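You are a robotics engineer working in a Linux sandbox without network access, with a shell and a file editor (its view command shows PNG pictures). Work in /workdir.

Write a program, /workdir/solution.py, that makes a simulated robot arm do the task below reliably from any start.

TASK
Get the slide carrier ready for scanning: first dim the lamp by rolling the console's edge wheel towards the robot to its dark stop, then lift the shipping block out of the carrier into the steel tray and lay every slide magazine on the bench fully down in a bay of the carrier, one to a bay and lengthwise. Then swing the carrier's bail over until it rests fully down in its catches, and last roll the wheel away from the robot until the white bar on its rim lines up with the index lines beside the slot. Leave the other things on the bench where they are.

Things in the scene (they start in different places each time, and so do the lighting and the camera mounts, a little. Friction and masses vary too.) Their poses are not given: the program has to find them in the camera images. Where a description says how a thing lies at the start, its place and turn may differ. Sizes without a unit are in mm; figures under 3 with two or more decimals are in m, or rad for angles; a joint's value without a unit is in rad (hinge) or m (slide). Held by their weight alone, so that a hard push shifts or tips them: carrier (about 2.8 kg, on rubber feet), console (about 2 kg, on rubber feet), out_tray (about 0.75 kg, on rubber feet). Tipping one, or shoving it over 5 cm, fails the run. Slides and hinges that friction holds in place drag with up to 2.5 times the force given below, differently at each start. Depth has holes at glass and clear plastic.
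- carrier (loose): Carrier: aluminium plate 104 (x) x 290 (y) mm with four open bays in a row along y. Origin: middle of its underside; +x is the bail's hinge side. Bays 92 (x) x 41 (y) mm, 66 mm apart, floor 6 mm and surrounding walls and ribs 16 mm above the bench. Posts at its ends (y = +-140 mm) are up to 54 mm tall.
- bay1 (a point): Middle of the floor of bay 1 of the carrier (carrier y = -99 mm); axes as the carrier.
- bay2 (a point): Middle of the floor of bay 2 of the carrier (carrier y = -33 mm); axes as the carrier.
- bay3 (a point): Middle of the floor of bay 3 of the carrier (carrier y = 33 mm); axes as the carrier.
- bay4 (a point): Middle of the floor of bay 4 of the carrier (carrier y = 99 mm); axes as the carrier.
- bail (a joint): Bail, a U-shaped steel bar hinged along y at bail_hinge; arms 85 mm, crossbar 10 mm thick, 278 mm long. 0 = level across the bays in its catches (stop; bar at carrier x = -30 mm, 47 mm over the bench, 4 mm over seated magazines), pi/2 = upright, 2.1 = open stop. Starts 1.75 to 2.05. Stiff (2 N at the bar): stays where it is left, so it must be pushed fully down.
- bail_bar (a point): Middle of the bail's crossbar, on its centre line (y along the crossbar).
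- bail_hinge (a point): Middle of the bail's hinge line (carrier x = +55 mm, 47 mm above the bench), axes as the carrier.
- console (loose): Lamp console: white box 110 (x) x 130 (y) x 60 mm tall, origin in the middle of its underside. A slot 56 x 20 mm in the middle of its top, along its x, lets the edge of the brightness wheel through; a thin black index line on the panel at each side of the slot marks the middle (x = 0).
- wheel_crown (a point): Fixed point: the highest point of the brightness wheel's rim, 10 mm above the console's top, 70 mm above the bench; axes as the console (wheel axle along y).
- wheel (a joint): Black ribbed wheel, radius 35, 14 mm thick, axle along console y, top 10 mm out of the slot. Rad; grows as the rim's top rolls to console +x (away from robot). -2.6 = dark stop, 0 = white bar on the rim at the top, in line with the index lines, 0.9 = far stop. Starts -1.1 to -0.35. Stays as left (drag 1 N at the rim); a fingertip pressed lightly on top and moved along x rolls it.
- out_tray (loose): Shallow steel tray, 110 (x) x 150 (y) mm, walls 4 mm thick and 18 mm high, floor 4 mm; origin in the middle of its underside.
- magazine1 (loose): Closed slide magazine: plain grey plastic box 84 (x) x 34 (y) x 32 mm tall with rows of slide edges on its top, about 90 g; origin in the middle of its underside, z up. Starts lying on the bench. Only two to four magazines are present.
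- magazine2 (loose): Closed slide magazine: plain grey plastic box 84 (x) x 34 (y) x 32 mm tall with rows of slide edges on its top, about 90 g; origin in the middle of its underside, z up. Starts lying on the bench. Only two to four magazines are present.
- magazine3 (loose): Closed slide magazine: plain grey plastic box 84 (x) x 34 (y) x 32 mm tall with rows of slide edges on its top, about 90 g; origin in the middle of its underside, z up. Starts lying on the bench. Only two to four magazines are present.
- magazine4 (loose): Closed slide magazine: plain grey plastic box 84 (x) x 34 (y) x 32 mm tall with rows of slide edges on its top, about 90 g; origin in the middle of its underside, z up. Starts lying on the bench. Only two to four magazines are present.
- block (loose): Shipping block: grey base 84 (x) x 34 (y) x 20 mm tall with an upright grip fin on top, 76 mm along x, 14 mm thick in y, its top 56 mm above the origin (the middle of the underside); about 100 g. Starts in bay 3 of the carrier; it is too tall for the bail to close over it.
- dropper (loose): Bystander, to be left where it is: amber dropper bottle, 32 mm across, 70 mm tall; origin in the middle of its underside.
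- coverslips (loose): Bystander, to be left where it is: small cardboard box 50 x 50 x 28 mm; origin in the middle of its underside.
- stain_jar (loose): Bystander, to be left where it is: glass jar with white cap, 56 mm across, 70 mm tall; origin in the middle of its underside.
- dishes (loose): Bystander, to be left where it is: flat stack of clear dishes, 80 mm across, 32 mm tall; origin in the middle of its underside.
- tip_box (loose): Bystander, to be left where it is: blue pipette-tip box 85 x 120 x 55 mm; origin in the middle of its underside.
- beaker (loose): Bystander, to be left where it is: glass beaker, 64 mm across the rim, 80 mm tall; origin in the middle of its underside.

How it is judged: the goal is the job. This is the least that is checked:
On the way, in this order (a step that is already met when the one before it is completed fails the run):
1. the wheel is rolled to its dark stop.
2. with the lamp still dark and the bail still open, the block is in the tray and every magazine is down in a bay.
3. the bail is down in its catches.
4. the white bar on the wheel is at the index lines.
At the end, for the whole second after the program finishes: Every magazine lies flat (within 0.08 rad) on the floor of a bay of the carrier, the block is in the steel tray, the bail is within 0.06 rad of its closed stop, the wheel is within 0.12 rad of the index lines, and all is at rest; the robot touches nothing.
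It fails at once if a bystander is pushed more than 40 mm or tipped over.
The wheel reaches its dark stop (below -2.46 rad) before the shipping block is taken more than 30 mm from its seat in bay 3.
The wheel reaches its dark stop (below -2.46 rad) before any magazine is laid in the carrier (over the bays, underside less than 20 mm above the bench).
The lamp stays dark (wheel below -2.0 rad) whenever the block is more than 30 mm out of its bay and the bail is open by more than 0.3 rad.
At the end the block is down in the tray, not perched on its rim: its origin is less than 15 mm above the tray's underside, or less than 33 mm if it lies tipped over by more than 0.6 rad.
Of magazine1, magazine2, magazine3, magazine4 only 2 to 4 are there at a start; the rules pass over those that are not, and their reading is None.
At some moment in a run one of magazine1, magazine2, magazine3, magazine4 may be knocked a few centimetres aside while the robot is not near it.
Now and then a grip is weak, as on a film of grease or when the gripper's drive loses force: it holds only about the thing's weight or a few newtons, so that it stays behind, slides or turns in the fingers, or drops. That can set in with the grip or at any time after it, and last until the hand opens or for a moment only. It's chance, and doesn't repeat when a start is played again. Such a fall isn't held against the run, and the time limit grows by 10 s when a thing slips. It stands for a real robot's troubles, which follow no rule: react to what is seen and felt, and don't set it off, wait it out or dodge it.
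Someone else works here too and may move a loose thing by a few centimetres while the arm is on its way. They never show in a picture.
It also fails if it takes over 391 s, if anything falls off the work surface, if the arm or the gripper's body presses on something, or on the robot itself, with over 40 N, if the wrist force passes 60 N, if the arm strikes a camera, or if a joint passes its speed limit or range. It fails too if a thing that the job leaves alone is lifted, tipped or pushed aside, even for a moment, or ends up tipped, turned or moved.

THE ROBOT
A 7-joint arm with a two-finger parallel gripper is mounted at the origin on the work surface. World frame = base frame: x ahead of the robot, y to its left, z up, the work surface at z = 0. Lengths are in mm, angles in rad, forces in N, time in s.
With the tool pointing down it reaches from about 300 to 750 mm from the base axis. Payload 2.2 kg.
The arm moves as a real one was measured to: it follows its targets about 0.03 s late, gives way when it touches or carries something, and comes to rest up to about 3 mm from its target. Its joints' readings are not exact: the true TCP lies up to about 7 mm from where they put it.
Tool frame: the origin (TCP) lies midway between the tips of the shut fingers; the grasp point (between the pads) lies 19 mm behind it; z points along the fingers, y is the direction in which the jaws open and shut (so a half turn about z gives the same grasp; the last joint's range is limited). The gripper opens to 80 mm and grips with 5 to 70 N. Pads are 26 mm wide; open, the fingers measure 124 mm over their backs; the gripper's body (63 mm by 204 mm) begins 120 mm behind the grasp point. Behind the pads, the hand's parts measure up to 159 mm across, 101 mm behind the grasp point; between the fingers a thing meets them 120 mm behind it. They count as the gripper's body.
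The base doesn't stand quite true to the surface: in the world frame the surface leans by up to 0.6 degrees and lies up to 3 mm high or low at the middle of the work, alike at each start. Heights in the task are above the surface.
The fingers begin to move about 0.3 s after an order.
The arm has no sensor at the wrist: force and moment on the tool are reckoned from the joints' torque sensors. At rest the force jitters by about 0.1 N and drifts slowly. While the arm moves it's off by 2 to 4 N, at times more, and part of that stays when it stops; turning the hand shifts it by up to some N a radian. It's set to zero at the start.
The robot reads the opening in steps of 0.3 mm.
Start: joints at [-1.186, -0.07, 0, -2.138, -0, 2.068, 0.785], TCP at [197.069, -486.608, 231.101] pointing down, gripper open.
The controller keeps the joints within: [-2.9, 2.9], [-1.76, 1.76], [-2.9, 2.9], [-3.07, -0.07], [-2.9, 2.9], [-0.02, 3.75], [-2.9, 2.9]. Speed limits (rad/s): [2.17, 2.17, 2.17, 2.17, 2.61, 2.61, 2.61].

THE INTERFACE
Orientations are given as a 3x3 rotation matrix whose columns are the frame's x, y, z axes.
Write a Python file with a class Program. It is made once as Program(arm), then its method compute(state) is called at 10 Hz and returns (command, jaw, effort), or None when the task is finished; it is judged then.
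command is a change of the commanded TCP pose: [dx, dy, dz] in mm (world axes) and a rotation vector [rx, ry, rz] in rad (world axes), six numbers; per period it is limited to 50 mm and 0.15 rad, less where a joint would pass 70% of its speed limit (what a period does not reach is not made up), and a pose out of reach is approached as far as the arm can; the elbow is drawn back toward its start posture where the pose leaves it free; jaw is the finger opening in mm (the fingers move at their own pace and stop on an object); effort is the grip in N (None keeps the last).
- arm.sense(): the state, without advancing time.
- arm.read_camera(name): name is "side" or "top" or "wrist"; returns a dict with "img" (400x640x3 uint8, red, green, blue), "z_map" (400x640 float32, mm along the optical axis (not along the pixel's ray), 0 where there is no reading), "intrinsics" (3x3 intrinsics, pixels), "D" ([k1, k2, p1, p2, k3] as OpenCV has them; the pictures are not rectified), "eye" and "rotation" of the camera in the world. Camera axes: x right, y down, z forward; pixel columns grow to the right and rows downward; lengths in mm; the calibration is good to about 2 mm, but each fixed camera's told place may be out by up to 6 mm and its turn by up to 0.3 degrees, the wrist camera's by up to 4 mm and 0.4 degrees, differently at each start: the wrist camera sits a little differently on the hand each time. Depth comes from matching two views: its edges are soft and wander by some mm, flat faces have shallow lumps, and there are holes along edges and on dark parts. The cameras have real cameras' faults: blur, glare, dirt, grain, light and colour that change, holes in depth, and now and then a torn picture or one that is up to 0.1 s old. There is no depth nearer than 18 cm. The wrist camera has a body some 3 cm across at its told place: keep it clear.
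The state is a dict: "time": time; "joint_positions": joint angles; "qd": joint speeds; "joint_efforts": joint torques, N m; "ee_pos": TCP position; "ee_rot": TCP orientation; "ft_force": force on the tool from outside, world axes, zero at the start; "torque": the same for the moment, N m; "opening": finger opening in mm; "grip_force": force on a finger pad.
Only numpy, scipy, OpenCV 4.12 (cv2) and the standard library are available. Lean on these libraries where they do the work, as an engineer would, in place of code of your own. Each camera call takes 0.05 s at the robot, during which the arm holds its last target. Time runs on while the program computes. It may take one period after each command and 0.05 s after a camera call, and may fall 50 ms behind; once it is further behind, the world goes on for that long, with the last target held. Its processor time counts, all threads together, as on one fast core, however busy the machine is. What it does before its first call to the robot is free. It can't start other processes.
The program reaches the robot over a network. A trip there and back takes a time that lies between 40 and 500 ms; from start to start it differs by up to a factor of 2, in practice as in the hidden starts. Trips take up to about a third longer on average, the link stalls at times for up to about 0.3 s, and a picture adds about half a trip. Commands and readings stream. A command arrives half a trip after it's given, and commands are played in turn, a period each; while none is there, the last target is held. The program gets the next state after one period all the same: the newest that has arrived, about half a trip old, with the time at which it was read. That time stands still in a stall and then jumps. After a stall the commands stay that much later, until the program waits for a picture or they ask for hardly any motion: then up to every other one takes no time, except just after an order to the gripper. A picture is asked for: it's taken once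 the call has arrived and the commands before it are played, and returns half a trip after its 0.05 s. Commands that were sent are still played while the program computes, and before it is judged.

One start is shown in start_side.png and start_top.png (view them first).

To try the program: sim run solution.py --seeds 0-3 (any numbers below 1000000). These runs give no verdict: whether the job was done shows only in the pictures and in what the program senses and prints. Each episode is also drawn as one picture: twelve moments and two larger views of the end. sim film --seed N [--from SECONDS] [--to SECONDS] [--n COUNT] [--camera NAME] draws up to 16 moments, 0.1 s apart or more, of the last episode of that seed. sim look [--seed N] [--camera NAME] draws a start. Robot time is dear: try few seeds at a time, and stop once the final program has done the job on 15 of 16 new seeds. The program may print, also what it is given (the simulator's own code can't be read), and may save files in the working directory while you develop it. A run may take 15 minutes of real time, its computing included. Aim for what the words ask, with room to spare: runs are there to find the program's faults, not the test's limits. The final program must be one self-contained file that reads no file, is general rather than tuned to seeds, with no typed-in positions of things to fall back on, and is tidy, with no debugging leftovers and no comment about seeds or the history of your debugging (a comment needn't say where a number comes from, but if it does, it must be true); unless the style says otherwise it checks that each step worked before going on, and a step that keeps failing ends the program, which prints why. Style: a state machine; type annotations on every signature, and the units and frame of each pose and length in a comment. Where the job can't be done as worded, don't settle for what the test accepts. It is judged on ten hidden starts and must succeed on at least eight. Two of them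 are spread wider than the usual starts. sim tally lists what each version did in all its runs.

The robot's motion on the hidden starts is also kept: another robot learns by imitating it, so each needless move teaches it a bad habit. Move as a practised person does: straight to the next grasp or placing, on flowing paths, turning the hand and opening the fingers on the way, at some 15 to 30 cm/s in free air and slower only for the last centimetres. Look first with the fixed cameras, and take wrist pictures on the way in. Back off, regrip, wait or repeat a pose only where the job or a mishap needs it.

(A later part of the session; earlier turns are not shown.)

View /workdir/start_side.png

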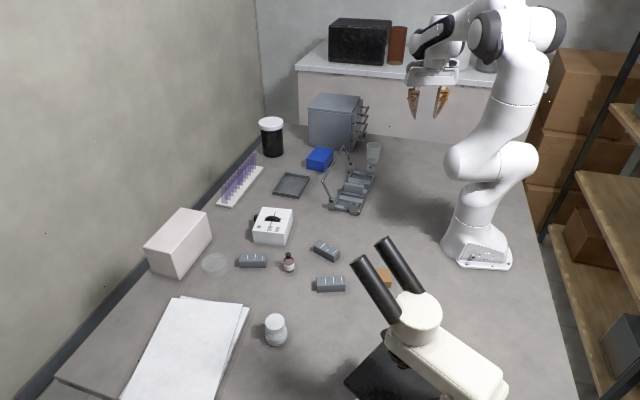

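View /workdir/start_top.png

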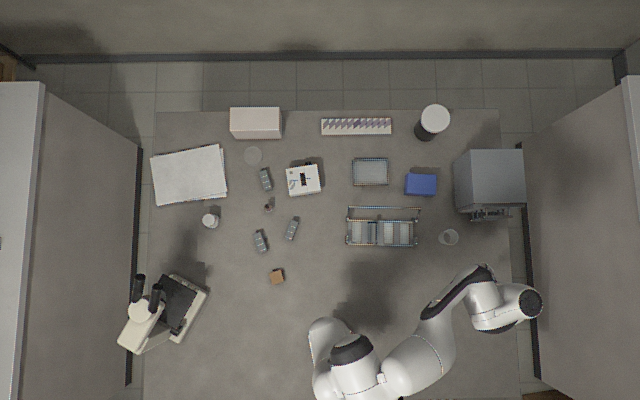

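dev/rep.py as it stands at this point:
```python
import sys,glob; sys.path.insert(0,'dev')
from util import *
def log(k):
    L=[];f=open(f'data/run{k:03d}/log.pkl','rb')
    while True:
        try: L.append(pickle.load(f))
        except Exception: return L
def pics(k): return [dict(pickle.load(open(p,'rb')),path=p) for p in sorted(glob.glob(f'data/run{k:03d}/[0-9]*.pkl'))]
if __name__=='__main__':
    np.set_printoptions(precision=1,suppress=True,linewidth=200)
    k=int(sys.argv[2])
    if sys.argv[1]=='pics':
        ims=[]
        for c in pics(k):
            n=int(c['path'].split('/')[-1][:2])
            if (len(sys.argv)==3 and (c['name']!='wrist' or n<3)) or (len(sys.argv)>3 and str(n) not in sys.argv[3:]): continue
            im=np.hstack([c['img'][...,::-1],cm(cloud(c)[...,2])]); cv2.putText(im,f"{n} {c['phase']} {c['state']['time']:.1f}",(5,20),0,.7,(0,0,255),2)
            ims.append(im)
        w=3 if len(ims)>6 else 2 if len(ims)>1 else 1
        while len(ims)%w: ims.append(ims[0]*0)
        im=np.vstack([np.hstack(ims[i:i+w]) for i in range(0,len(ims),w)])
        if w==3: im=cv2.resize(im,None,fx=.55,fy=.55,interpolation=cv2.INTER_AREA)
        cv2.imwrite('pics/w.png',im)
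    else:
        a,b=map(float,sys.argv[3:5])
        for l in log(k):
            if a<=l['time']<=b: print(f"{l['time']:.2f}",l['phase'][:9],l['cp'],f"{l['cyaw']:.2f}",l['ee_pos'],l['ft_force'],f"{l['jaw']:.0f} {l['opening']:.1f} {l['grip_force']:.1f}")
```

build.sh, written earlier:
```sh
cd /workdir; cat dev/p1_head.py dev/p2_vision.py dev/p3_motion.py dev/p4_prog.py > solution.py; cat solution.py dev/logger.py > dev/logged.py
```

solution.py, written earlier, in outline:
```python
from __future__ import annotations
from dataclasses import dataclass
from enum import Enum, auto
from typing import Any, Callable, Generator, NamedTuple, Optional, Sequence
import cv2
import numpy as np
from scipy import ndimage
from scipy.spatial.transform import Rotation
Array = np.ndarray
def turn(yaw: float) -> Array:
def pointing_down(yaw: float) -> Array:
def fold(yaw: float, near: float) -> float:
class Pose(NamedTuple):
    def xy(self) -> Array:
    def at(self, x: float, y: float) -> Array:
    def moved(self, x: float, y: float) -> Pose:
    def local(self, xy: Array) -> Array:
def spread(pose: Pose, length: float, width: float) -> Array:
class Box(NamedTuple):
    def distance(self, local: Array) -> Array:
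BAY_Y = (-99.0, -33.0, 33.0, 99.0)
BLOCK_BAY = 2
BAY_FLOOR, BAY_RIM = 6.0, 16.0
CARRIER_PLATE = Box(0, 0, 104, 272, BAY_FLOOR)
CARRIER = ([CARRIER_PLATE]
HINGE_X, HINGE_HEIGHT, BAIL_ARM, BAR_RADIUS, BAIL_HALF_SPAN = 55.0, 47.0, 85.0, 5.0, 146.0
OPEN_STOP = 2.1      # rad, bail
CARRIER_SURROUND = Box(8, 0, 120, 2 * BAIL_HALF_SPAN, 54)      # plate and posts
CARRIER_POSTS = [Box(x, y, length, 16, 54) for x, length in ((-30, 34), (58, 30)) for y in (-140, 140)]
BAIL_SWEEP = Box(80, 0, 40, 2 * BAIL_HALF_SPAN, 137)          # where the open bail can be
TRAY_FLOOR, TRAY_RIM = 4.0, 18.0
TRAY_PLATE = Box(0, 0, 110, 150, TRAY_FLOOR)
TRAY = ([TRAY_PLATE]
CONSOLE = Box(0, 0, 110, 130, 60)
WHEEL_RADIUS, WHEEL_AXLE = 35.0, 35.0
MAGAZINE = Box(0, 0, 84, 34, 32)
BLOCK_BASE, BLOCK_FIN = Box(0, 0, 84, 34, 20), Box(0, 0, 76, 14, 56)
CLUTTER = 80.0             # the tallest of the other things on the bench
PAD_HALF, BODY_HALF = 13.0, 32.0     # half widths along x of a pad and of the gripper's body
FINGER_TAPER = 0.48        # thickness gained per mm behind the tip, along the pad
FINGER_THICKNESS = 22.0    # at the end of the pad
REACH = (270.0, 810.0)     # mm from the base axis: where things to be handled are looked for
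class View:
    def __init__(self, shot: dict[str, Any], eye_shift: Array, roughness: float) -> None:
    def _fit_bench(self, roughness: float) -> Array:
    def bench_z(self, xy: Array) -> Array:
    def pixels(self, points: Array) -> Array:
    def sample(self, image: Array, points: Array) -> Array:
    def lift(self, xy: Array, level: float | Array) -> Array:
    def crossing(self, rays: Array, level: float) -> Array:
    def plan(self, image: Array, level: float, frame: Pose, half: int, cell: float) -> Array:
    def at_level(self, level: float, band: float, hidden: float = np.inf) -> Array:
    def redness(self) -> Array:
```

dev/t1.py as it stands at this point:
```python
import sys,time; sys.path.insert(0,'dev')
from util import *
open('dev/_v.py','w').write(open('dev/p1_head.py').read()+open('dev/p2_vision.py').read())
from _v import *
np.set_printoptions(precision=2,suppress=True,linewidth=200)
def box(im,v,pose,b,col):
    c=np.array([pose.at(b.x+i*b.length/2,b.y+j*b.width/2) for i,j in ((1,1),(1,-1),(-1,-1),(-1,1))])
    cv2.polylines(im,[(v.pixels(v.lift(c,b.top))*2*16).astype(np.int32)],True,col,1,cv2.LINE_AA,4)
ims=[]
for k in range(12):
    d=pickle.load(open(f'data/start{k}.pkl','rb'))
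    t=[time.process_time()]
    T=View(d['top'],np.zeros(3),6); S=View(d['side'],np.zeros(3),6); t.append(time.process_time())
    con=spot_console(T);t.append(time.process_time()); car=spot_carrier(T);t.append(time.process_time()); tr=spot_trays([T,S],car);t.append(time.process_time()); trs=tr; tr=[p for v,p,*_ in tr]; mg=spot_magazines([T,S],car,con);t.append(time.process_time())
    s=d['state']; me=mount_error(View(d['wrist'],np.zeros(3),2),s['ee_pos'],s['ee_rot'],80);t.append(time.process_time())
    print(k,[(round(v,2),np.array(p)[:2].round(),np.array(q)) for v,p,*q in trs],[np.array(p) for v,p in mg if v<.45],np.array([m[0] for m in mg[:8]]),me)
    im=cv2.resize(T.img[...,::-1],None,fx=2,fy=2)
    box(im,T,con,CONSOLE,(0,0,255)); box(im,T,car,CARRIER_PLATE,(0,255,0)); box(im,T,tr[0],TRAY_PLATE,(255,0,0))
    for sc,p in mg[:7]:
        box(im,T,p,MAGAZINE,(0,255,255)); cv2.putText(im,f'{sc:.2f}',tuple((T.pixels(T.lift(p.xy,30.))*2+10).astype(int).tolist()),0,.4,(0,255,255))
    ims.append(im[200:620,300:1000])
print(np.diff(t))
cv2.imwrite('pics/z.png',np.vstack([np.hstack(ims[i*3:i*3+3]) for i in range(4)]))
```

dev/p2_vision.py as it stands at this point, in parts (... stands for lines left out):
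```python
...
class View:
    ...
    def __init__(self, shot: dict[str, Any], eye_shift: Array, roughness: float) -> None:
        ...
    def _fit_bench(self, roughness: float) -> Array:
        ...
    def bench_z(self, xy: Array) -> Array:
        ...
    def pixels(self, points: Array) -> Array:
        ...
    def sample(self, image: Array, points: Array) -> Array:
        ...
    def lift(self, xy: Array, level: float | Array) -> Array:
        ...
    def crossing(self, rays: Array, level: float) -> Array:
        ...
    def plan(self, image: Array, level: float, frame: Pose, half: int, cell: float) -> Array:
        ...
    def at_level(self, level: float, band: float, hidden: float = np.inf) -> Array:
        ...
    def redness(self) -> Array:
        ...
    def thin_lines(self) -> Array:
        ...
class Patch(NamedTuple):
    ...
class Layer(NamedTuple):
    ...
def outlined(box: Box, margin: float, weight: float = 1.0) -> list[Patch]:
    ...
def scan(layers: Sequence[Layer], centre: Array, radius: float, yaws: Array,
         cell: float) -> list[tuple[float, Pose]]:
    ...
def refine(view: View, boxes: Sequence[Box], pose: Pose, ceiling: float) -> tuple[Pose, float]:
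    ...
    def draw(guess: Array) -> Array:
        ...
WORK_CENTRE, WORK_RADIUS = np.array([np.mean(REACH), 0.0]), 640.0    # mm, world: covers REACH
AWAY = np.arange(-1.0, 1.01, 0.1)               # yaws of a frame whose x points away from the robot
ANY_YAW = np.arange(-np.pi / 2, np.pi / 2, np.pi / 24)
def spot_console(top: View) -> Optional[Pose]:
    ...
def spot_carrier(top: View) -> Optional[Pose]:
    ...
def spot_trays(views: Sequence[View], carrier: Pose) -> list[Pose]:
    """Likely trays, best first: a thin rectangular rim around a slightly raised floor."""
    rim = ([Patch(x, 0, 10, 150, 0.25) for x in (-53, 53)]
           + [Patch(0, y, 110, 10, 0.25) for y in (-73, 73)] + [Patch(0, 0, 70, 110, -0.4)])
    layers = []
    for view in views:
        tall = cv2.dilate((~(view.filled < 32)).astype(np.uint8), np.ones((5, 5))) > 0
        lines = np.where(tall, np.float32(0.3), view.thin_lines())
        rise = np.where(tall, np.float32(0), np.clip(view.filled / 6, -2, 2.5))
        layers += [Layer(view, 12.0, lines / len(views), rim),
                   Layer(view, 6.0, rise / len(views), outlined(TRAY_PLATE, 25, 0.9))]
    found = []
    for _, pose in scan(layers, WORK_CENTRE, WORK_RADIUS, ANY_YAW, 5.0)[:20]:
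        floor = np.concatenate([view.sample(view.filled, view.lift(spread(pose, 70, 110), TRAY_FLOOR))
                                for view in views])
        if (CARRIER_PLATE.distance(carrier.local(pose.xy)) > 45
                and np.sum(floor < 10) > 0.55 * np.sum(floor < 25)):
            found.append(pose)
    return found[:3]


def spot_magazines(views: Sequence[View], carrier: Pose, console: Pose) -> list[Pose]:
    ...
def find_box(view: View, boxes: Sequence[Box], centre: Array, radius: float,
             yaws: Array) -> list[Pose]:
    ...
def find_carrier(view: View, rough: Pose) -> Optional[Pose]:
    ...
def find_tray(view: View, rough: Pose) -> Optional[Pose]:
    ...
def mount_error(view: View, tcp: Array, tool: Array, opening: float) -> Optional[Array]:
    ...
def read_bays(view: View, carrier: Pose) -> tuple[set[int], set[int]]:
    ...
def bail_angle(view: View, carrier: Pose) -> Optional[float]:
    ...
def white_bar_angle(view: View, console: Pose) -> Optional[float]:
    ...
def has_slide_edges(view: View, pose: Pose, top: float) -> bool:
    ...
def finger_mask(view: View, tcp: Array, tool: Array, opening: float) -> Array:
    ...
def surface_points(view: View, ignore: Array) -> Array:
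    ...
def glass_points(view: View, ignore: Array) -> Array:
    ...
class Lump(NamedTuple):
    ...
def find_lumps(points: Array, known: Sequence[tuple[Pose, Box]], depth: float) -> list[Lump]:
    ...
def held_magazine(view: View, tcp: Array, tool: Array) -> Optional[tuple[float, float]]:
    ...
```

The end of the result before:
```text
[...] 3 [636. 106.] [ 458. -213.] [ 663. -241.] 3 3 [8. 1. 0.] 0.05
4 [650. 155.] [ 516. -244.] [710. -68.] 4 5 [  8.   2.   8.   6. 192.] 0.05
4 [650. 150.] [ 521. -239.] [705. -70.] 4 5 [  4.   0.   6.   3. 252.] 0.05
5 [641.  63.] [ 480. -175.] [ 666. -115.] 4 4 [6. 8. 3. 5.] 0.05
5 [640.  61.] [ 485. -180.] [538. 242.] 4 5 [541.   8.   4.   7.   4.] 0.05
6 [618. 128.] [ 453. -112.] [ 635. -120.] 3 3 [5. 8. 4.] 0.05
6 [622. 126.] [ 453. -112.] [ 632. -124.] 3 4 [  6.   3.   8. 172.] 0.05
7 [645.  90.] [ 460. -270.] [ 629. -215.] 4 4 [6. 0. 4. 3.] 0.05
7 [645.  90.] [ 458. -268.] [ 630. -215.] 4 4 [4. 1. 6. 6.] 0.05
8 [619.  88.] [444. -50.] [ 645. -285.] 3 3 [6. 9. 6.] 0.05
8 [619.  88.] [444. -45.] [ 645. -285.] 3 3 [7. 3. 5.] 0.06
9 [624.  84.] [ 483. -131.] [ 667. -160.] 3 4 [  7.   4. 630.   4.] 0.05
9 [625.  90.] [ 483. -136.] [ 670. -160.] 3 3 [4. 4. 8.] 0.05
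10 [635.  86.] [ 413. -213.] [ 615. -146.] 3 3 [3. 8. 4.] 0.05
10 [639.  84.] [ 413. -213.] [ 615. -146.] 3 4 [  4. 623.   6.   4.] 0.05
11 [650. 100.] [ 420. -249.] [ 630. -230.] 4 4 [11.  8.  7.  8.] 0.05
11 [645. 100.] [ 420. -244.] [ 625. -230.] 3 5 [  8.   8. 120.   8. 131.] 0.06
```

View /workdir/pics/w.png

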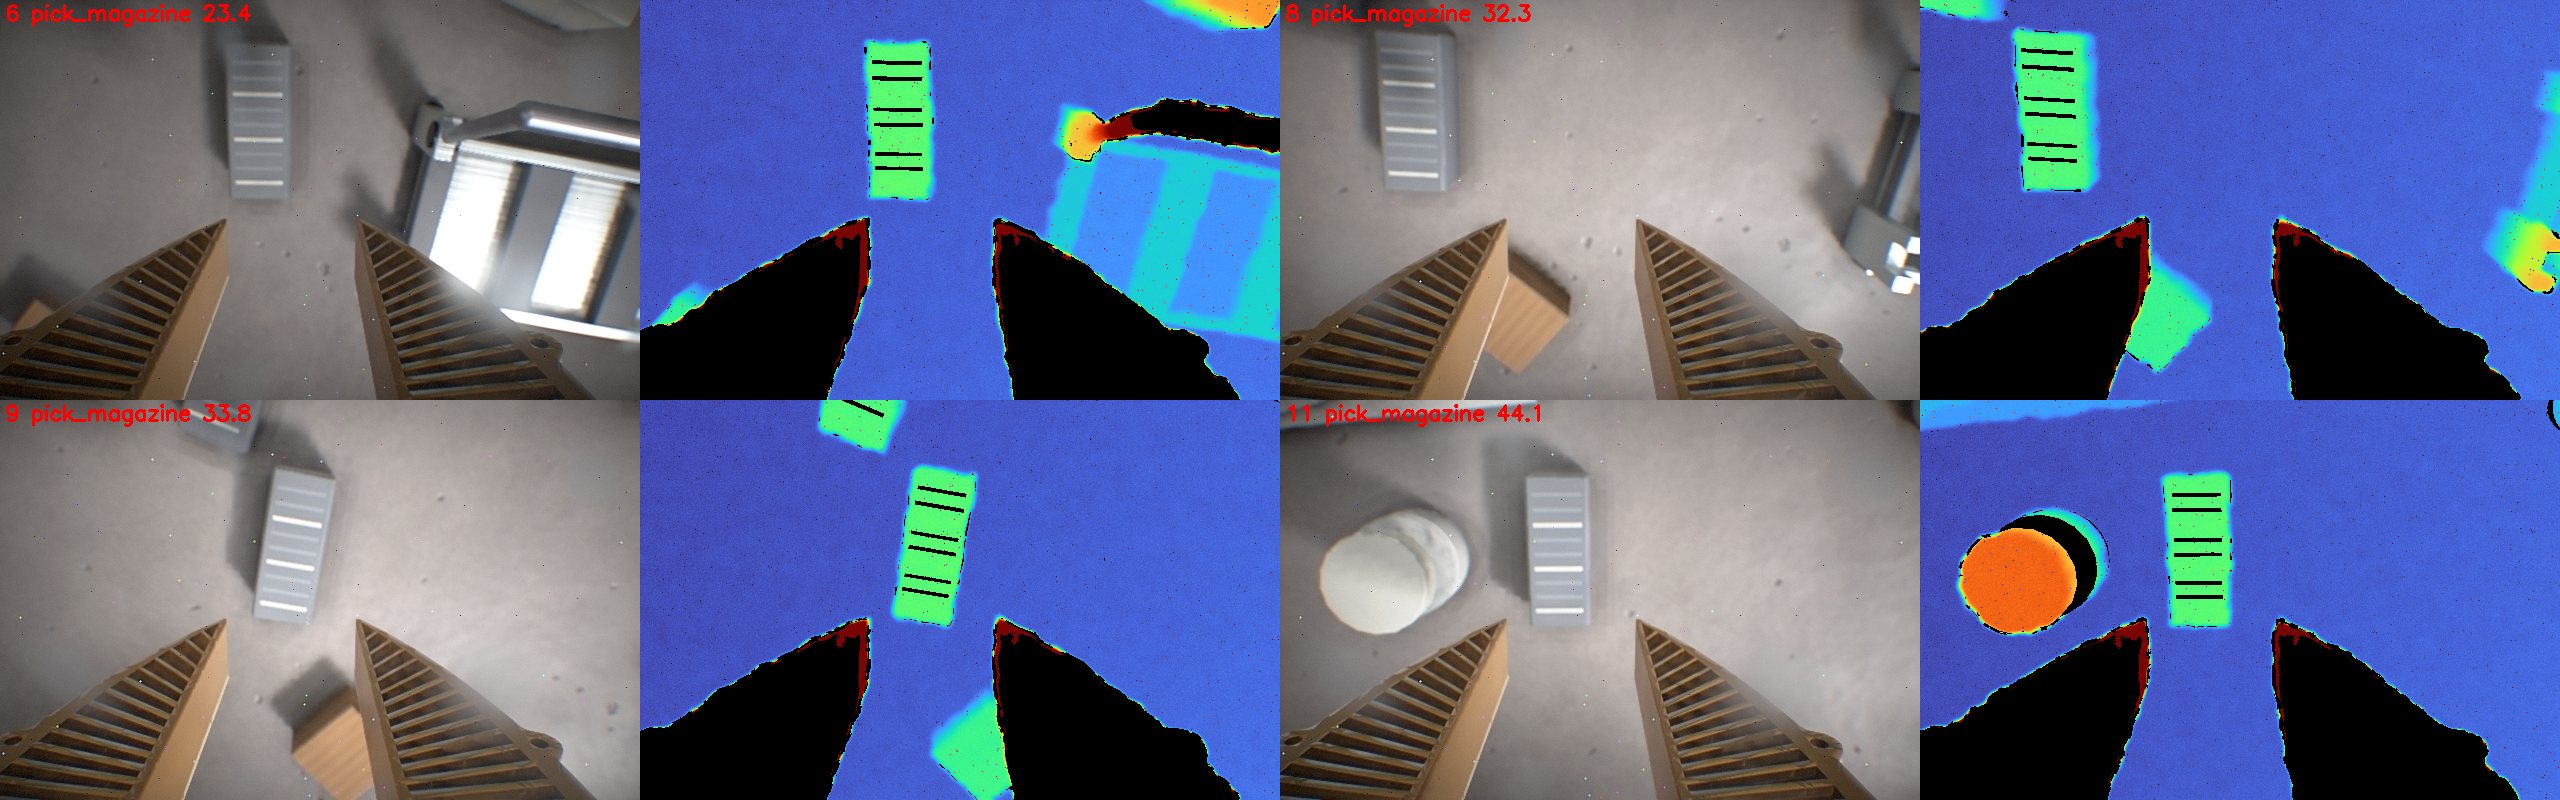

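```bash
cd /workdir; cat > dev/t5.py <<'EOF'
import sys,time,os; sys.path.insert(0,'dev'); sys.path.insert(0,'.')
from rep import *
from solution import *
import solution as So
np.set_printoptions(precision=2,suppress=True,linewidth=200,legacy='1.25')
ims=[]
for k in (5,11):
    d=pickle.load(open(f'data/start{k}.pkl','rb'))
    T=View(d['top2'],np.zeros(3),6); S=View(d['side2'],np.zeros(3),6)
    r=[]
    for v in (T,S):
        for im in (v.img[...,::-1].copy(),cm(v.filled,-10,60)):
            r.append(cv2.flip(cv2.rotate(v.plan(im,20.,Pose(520,100,0),250,2.0),cv2.ROTATE_90_COUNTERCLOCKWISE),1)[100:400])
    ims.append(np.hstack(r))
    layers=[]
    for view in (T,S):
        votes = np.clip(np.minimum((view.filled - 16) / 7, (52 - view.filled) / 7), -1, 1)
        layers.append(Layer(view, MAGAZINE.top - 6, np.nan_to_num(votes) / 2, outlined(MAGAZINE, 14)))
    for v,p in scan(layers, WORK_CENTRE, WORK_RADIUS, ANY_YAW, 4.0)[:8]:
        lid=T.lift(spread(p,60,16),32.)
        print(k,round(v,2),np.array(p),np.mean(np.abs(T.sample(T.filled, lid) - 30) < 13),np.median(T.sample(T.redness(), lid)))
cv2.imwrite('pics/z.png',np.vstack(ims))
EOF
python3 dev/t5.py
```

View /workdir/pics/z.png

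```text
5 0.65 [420.33 439.38  -0.13] 1.0 -0.027580732
5 0.6 [528.31 290.89   0.26] 0.96 -0.022814339
5 0.59 [410.96 172.48   0.26] 0.8 -0.038658116
5 0.59 [539.57 217.81   0.13] 0.9866666666666667 -0.03937032
5 0.41 [ 459.23 -332.22   -1.31] 0.48 -0.025194613
5 0.41 [620.51 116.82   0.26] 0.17333333333333334 -0.02891247
5 0.4 [339.43 284.61   1.44] 0.6 0.17947751
5 0.38 [ 557.44 -350.2    -1.05] 0.5866666666666667 -0.03295484
11 0.61 [503.47 383.62   0.26] 0.9733333333333334 -0.055637732
11 0.57 [490.96  87.15  -0.13] 0.9733333333333334 -0.03529772
11 0.56 [376.33 187.01   0.65] 0.9866666666666667 -0.028247906
11 0.46 [513.53 272.12  -0.26] 0.5066666666666667 -0.025584096
11 0.42 [684. 164.   0.] 0.4666666666666667 0.027765427
11 0.41 [347.4  287.6    1.18] 0.68 0.12941258
11 0.38 [ 380.72 -394.67   -1.31] 0.5466666666666666 -0.011785915
11 0.36 [631.72 161.35   0.13] 0.4 0.028879676
```

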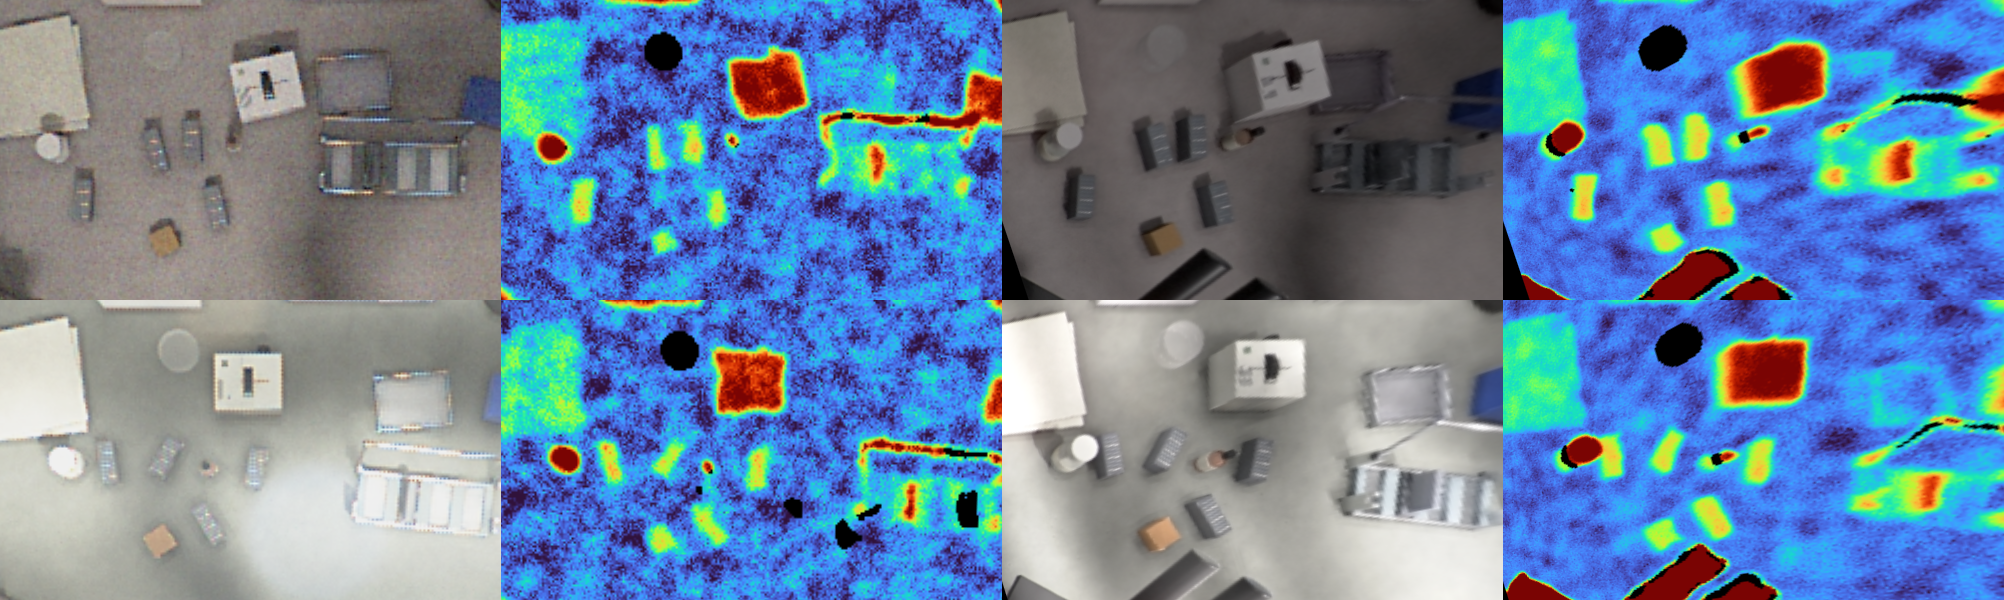

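```bash
cd /workdir; python3 - <<'EOF'
s=open('dev/p2_vision.py').read()
s=s.replace("tall = cv2.dilate((~(view.filled < 32)).astype(np.uint8), np.ones((5, 5))) > 0","tall = cv2.dilate((~(cv2.blur(view.filled, (3, 3)) < 22)).astype(np.uint8), np.ones((7, 7))) > 0")
s=s.replace("tall = cv2.dilate((~(cv2.blur(view.filled, (3, 3)) < 22)).astype(np.uint8), np.ones((7, 7))) > 0","smooth = cv2.medianBlur(np.nan_to_num(view.filled, nan=99), 3)\n        tall = cv2.dilate(smooth, np.ones((7, 7))) > 23")
s=s.replace("np.clip(view.filled / 6, -2, 2.5)","np.clip(smooth / 6, -2, 2)")
open('dev/p2_vision.py','w').write(s)
EOF
sh dev/build.sh; cat > dev/t5.py <<'EOF'
import sys,time,os; sys.path.insert(0,'dev'); sys.path.insert(0,'.')
from rep import *
from solution import *
import solution as So
np.set_printoptions(precision=2,suppress=True,linewidth=200,legacy='1.25')
sets=[]
for k in range(12):
    d=pickle.load(open(f'data/start{k}.pkl','rb')); sets+=[(f's{k}',d['top'],d['side']),(f's{k}b',d['top2'],d['side2'])]
_scan=So.scan; last=[]
def sc(*a):
    r=_scan(*a); last[:]=r; return r
So.scan=sc
rows=[]
for n,t,s in sets:
    T=View(t,np.zeros(3),6); S=View(s,np.zeros(3),6)
    con=spot_console(T); cs=[round(v,2) for v,_ in last[:2]]; car=spot_carrier(T); cs+=[round(v,2) for v,_ in last[:3]]; tr=spot_trays([T,S],car)
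    print(n,cs,[(round(v,2),int(p.x),int(p.y)) for v,p in last if p in tr])
    P=[]
    for view in (T,S):
        votes = np.clip(np.minimum((view.filled - 16) / 7, (52 - view.filled) / 7), -1, 1)
        P.append(_scan([Layer(view, MAGAZINE.top - 6, np.nan_to_num(votes), outlined(MAGAZINE, 14))], WORK_CENTRE, WORK_RADIUS, ANY_YAW, 4.0))
    red=T.redness(); holes=np.isnan(T.height).astype(np.float32); reds=S.redness()
    for v,p in P[0]:
        if v<.3 or CARRIER_SURROUND.distance(car.local(p.xy))<10 or BAIL_SWEEP.distance(car.local(p.xy))<20 or CONSOLE.distance(con.local(p.xy))<14: continue
        lid=T.lift(spread(p,60,16),32.)
        sup=max([w for w,q in P[1] if np.linalg.norm(p.xy-q.xy)<25]+[0])
        rows.append((v,sup,np.mean(np.abs(T.sample(T.filled, lid) - 30) < 13),np.median(T.sample(red, lid)),np.median(S.sample(reds, lid)),np.mean(T.sample(holes,lid)),p.x,p.y))
R=np.array(sorted(rows,reverse=True)); print(len(R)); print(R[:3]); print(R[62:130])
EOF
python3 dev/t5.py
```

```text
s0 [0.9, 0.16, 1.02, 0.63, 0.6] [(0.71, 669, -163), (0.46, 518, -411)]
s0b [0.93, 0.17, 0.93, 0.68, 0.63] [(0.64, 669, -163), (0.46, 770, -135), (0.41, 545, -410)]
s1 [0.9, 0.16, 0.83, 0.57, 0.55] [(0.95, 614, -141), (0.73, 609, -106), (0.54, 657, -270)]
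s1b [0.89, 0.16, 0.84, 0.59, 0.59] [(0.97, 614, -141), (0.7, 606, -105), (0.45, 659, -277)]
s2 [0.88, 0.16, 0.9, 0.53, 0.48] [(0.75, 663, -230), (0.62, 649, -260), (0.56, 515, -410)]
s2b [0.9, 0.16, 0.88, 0.63, 0.57] [(0.73, 665, -225), (0.6, 648, -252), (0.59, 503, -413)]
s3 [0.91, 0.17, 0.72, 0.46, 0.44] [(0.91, 660, -239), (0.61, 640, -215), (0.54, 640, -265)]
s3b [0.9, 0.17, 0.78, 0.45, 0.44] [(0.89, 660, -239), (0.61, 648, -271), (0.61, 640, -215)]
s4 [0.88, 0.17, 0.89, 0.54, 0.47] [(0.82, 710, -68), (0.52, 790, -74), (0.46, 790, -139)]
s4b [0.88, 0.16, 0.9, 0.62, 0.49] [(0.81, 705, -69), (0.55, 745, -117), (0.5, 773, -102)]
s5 [0.9, 0.17, 0.92, 0.48, 0.48] [(0.64, 665, -109), (0.45, 656, -144), (0.43, 522, 218)]
s5b [0.91, 0.16, 0.85, 0.46, 0.44] [(0.59, 661, -115), (0.54, 666, -152), (0.42, 764, -266)]
s6 [0.87, 0.17, 0.84, 0.55, 0.53] [(0.82, 640, -119), (0.59, 620, -90), (0.58, 615, -151)]
s6b [0.86, 0.17, 0.83, 0.55, 0.42] [(0.86, 640, -119), (0.54, 614, -146), (0.49, 687, -258)]
s7 [0.89, 0.18, 0.84, 0.58, 0.51] [(0.83, 628, -215), (0.52, 744, -162), (0.52, 770, -140)]
s7b [0.88, 0.17, 0.85, 0.62, 0.53] [(0.7, 625, -214), (0.62, 746, -172), (0.48, 566, -184)]
s8 [0.91, 0.17, 0.85, 0.58, 0.52] [(0.98, 648, -286), (0.45, 526, -401)]
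s8b [0.91, 0.17, 0.89, 0.63, 0.63] [(0.92, 645, -284), (0.51, 647, -407)]
s9 [0.86, 0.2, 0.87, 0.6, 0.51] [(0.75, 670, -159), (0.55, 682, -127), (0.49, 775, -204)]
s9b [0.88, 0.17, 0.79, 0.52, 0.51] [(0.68, 670, -159), (0.52, 682, -127), (0.46, 769, -240)]
s10 [0.91, 0.17, 0.84, 0.56, 0.56] [(0.88, 614, -146), (0.65, 591, -119), (0.42, 525, -245)]
s10b [0.91, 0.17, 0.79, 0.49, 0.45] [(0.93, 614, -146), (0.43, 528, -179)]
s11 [0.85, 0.17, 0.88, 0.59, 0.58] [(0.84, 630, -229), (0.59, 612, -202), (0.43, 748, -281)]
s11b [0.89, 0.17, 0.84, 0.62, 0.61] [(0.75, 625, -229), (0.52, 610, -200), (0.5, 630, -274)]
277
[[  0.73   0.69   1.    -0.04  -0.03   0.32 605.4  236.73]
 [  0.73   0.61   1.    -0.02  -0.01   0.17 508.   368.  ]
 [  0.73   0.62   1.    -0.04  -0.06   0.33 466.52 177.38]]
[[   0.62    0.74    0.99   -0.03   -0.02    0.35  505.3   263.6 ]
 [   0.62    0.61    0.96   -0.05   -0.06    0.3   516.24  258.67]
 [   0.61    0.69    0.96   -0.     -0.      0.37  487.82  242.38]
 [   0.61    0.6     0.97   -0.03   -0.04    0.29  493.88   25.31]
 [   0.61    0.65    1.     -0.04   -0.04    0.27  460.84  287.15]
 [   0.59    0.66    1.     -0.02   -0.04    0.27  522.24  288.15]
 [   0.59    0.64    1.     -0.02   -0.02    0.32  466.94   82.31]
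 [   0.59    0.67    0.97   -0.02   -0.      0.26  489.82  238.92]
 [   0.59    0.63    1.     -0.04   -0.06    0.13  492.    416.  ]
 [   0.58    0.63    0.96   -0.05   -0.05    0.31  503.28  106.11]
 [   0.58    0.65    0.97   -0.04   -0.03    0.24  404.94  167.81]
 [   0.56    0.66    1.     -0.03   -0.03    0.26  408.13  167.58]
 [   0.55    0.61    0.96   -0.04   -0.06    0.3   513.99  258.82]
 [   0.55    0.59    0.93   -0.06   -0.03    0.38  508.     -0.  ]
 [   0.54    0.73    0.92   -0.03   -0.05    0.33  525.68  292.63]
 [   0.54    0.68    0.97   -0.07   -0.04    0.31  430.82  155.08]
 [   0.51    0.52    0.85    0.19    0.21    0.04  367.15  332.28]
 [   0.51    0.59    0.96   -0.04   -0.03    0.22  516.      8.  ]
 [   0.49    0.48    0.87    0.13    0.2     0.11  335.05  278.27]
 [   0.48    0.45    0.95    0.19    0.14    0.04  353.02  269.96]
 [   0.48    0.57    0.77    0.21    0.25    0.02  365.17  255.37]
 [   0.48    0.5     0.91    0.19    0.15    0.05  353.32  265.87]
 [   0.47    0.47    0.77    0.13    0.17    0.    336.35  271.53]
 [   0.47    0.      0.2    -0.35   -0.43    0.06  620.   -396.  ]
 [   0.47    0.46    0.76    0.18    0.17    0.    336.19  272.18]
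 [   0.46    0.61    0.91   -0.06   -0.03    0.36  516.21    3.13]
 [   0.46    0.49    0.81    0.21    0.25    0.02  362.68  267.13]
 [   0.46    0.5     0.88    0.19    0.19    0.01  312.27  278.02]
 [   0.45    0.51    0.73    0.2     0.23    0.04  308.32  298.02]
 [   0.45    0.      0.51    0.01   -0.03    0.01  173.39  519.23]
 [   0.45    0.54    0.87    0.17    0.16    0.01  361.25  275.66]
 [   0.45    0.      0.56   -0.     -0.01    0.02  186.45  523.26]
 [   0.45    0.52    0.89    0.18    0.19    0.01  371.93  259.43]
 [   0.45    0.5     0.88    0.18    0.23    0.05  311.84  303.91]
 [   0.45    0.49    0.81    0.19    0.21    0.04  304.09  279.39]
 [   0.44    0.54    0.79    0.17    0.19    0.    378.14  248.34]
 [   0.44    0.52    0.87    0.19    0.22    0.    310.62  298.71]
 [   0.44    0.      0.49   -0.34   -0.49    0.05  675.54 -421.44]
 [   0.43    0.      0.37   -0.37   -0.46    0.04  658.27 -408.05]
 [   0.43    0.41    0.28   -0.32   -0.48    0.02  601.03 -397.76]
 [   0.43    0.5     0.77    0.19    0.22    0.03  364.32  334.09]
 [   0.43    0.5     0.77    0.17    0.21    0.04  343.12  242.99]
 [   0.43    0.      0.63   -0.     -0.01    0.03  189.28  526.09]
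 [   0.43    0.34    0.33   -0.33   -0.35    0.    669.95 -342.92]
 [   0.43    0.      0.33   -0.37   -0.41    0.17  616.   -400.  ]
 [   0.43    0.      0.57    0.     -0.03    0.01  178.97  521.33]
 [   0.43    0.      0.84    0.19    0.01    0.01  216.22  190.4 ]
 [   0.42    0.      0.52    0.02     nan    0.    156.    511.45]
 [   0.42    0.39    0.28   -0.32   -0.4     0.05  659.11 -342.31]
 [   0.42    0.6     0.75    0.16    0.18    0.03  367.41  283.64]
 [   0.42    0.      0.08   -0.31   -0.21    0.01  600.16 -364.74]
 [   0.42    0.      0.2    -0.33   -0.37    0.    678.58 -393.54]
 [   0.42    0.      0.56    0.02   -0.02    0.04  168.    520.  ]
 [   0.42    0.      0.52    0.01   -0.02    0.03  181.39  526.49]
 [   0.41    0.      0.67    0.19    0.06    0.    225.58  192.59]
 [   0.41    0.      0.33   -0.34   -0.5     0.06  678.67 -417.67]
 [   0.41    0.      0.11   -0.35   -0.32    0.    608.12 -432.59]
 [   0.4     0.      0.71    0.18    0.19    0.01  294.57  297.09]
 [   0.4     0.      0.35   -0.36   -0.3     0.01  637.94 -407.22]
 [   0.4     0.41    0.39   -0.36   -0.49    0.    620.   -332.  ]
 [   0.4     0.      0.56   -0.31   -0.33    0.02  656.33 -385.48]
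 [   0.4     0.      0.29   -0.34   -0.44    0.03  487.19 -436.54]
 [   0.4     0.51    0.69    0.17    0.2     0.03  356.15  240.42]
 [   0.4     0.      0.68    0.02   -0.03    0.02  181.39  526.49]
 [   0.4     0.      0.37   -0.29   -0.42    0.    583.31 -407.6 ]
 [   0.4     0.      0.45    0.02   -0.02    0.03  190.17  528.18]
 [   0.39    0.31    0.63   -0.03   -0.05    0.06  525.64 -534.45]
 [   0.39    0.      0.51   -0.29   -0.37    0.09  651.33 -446.4 ]]
```

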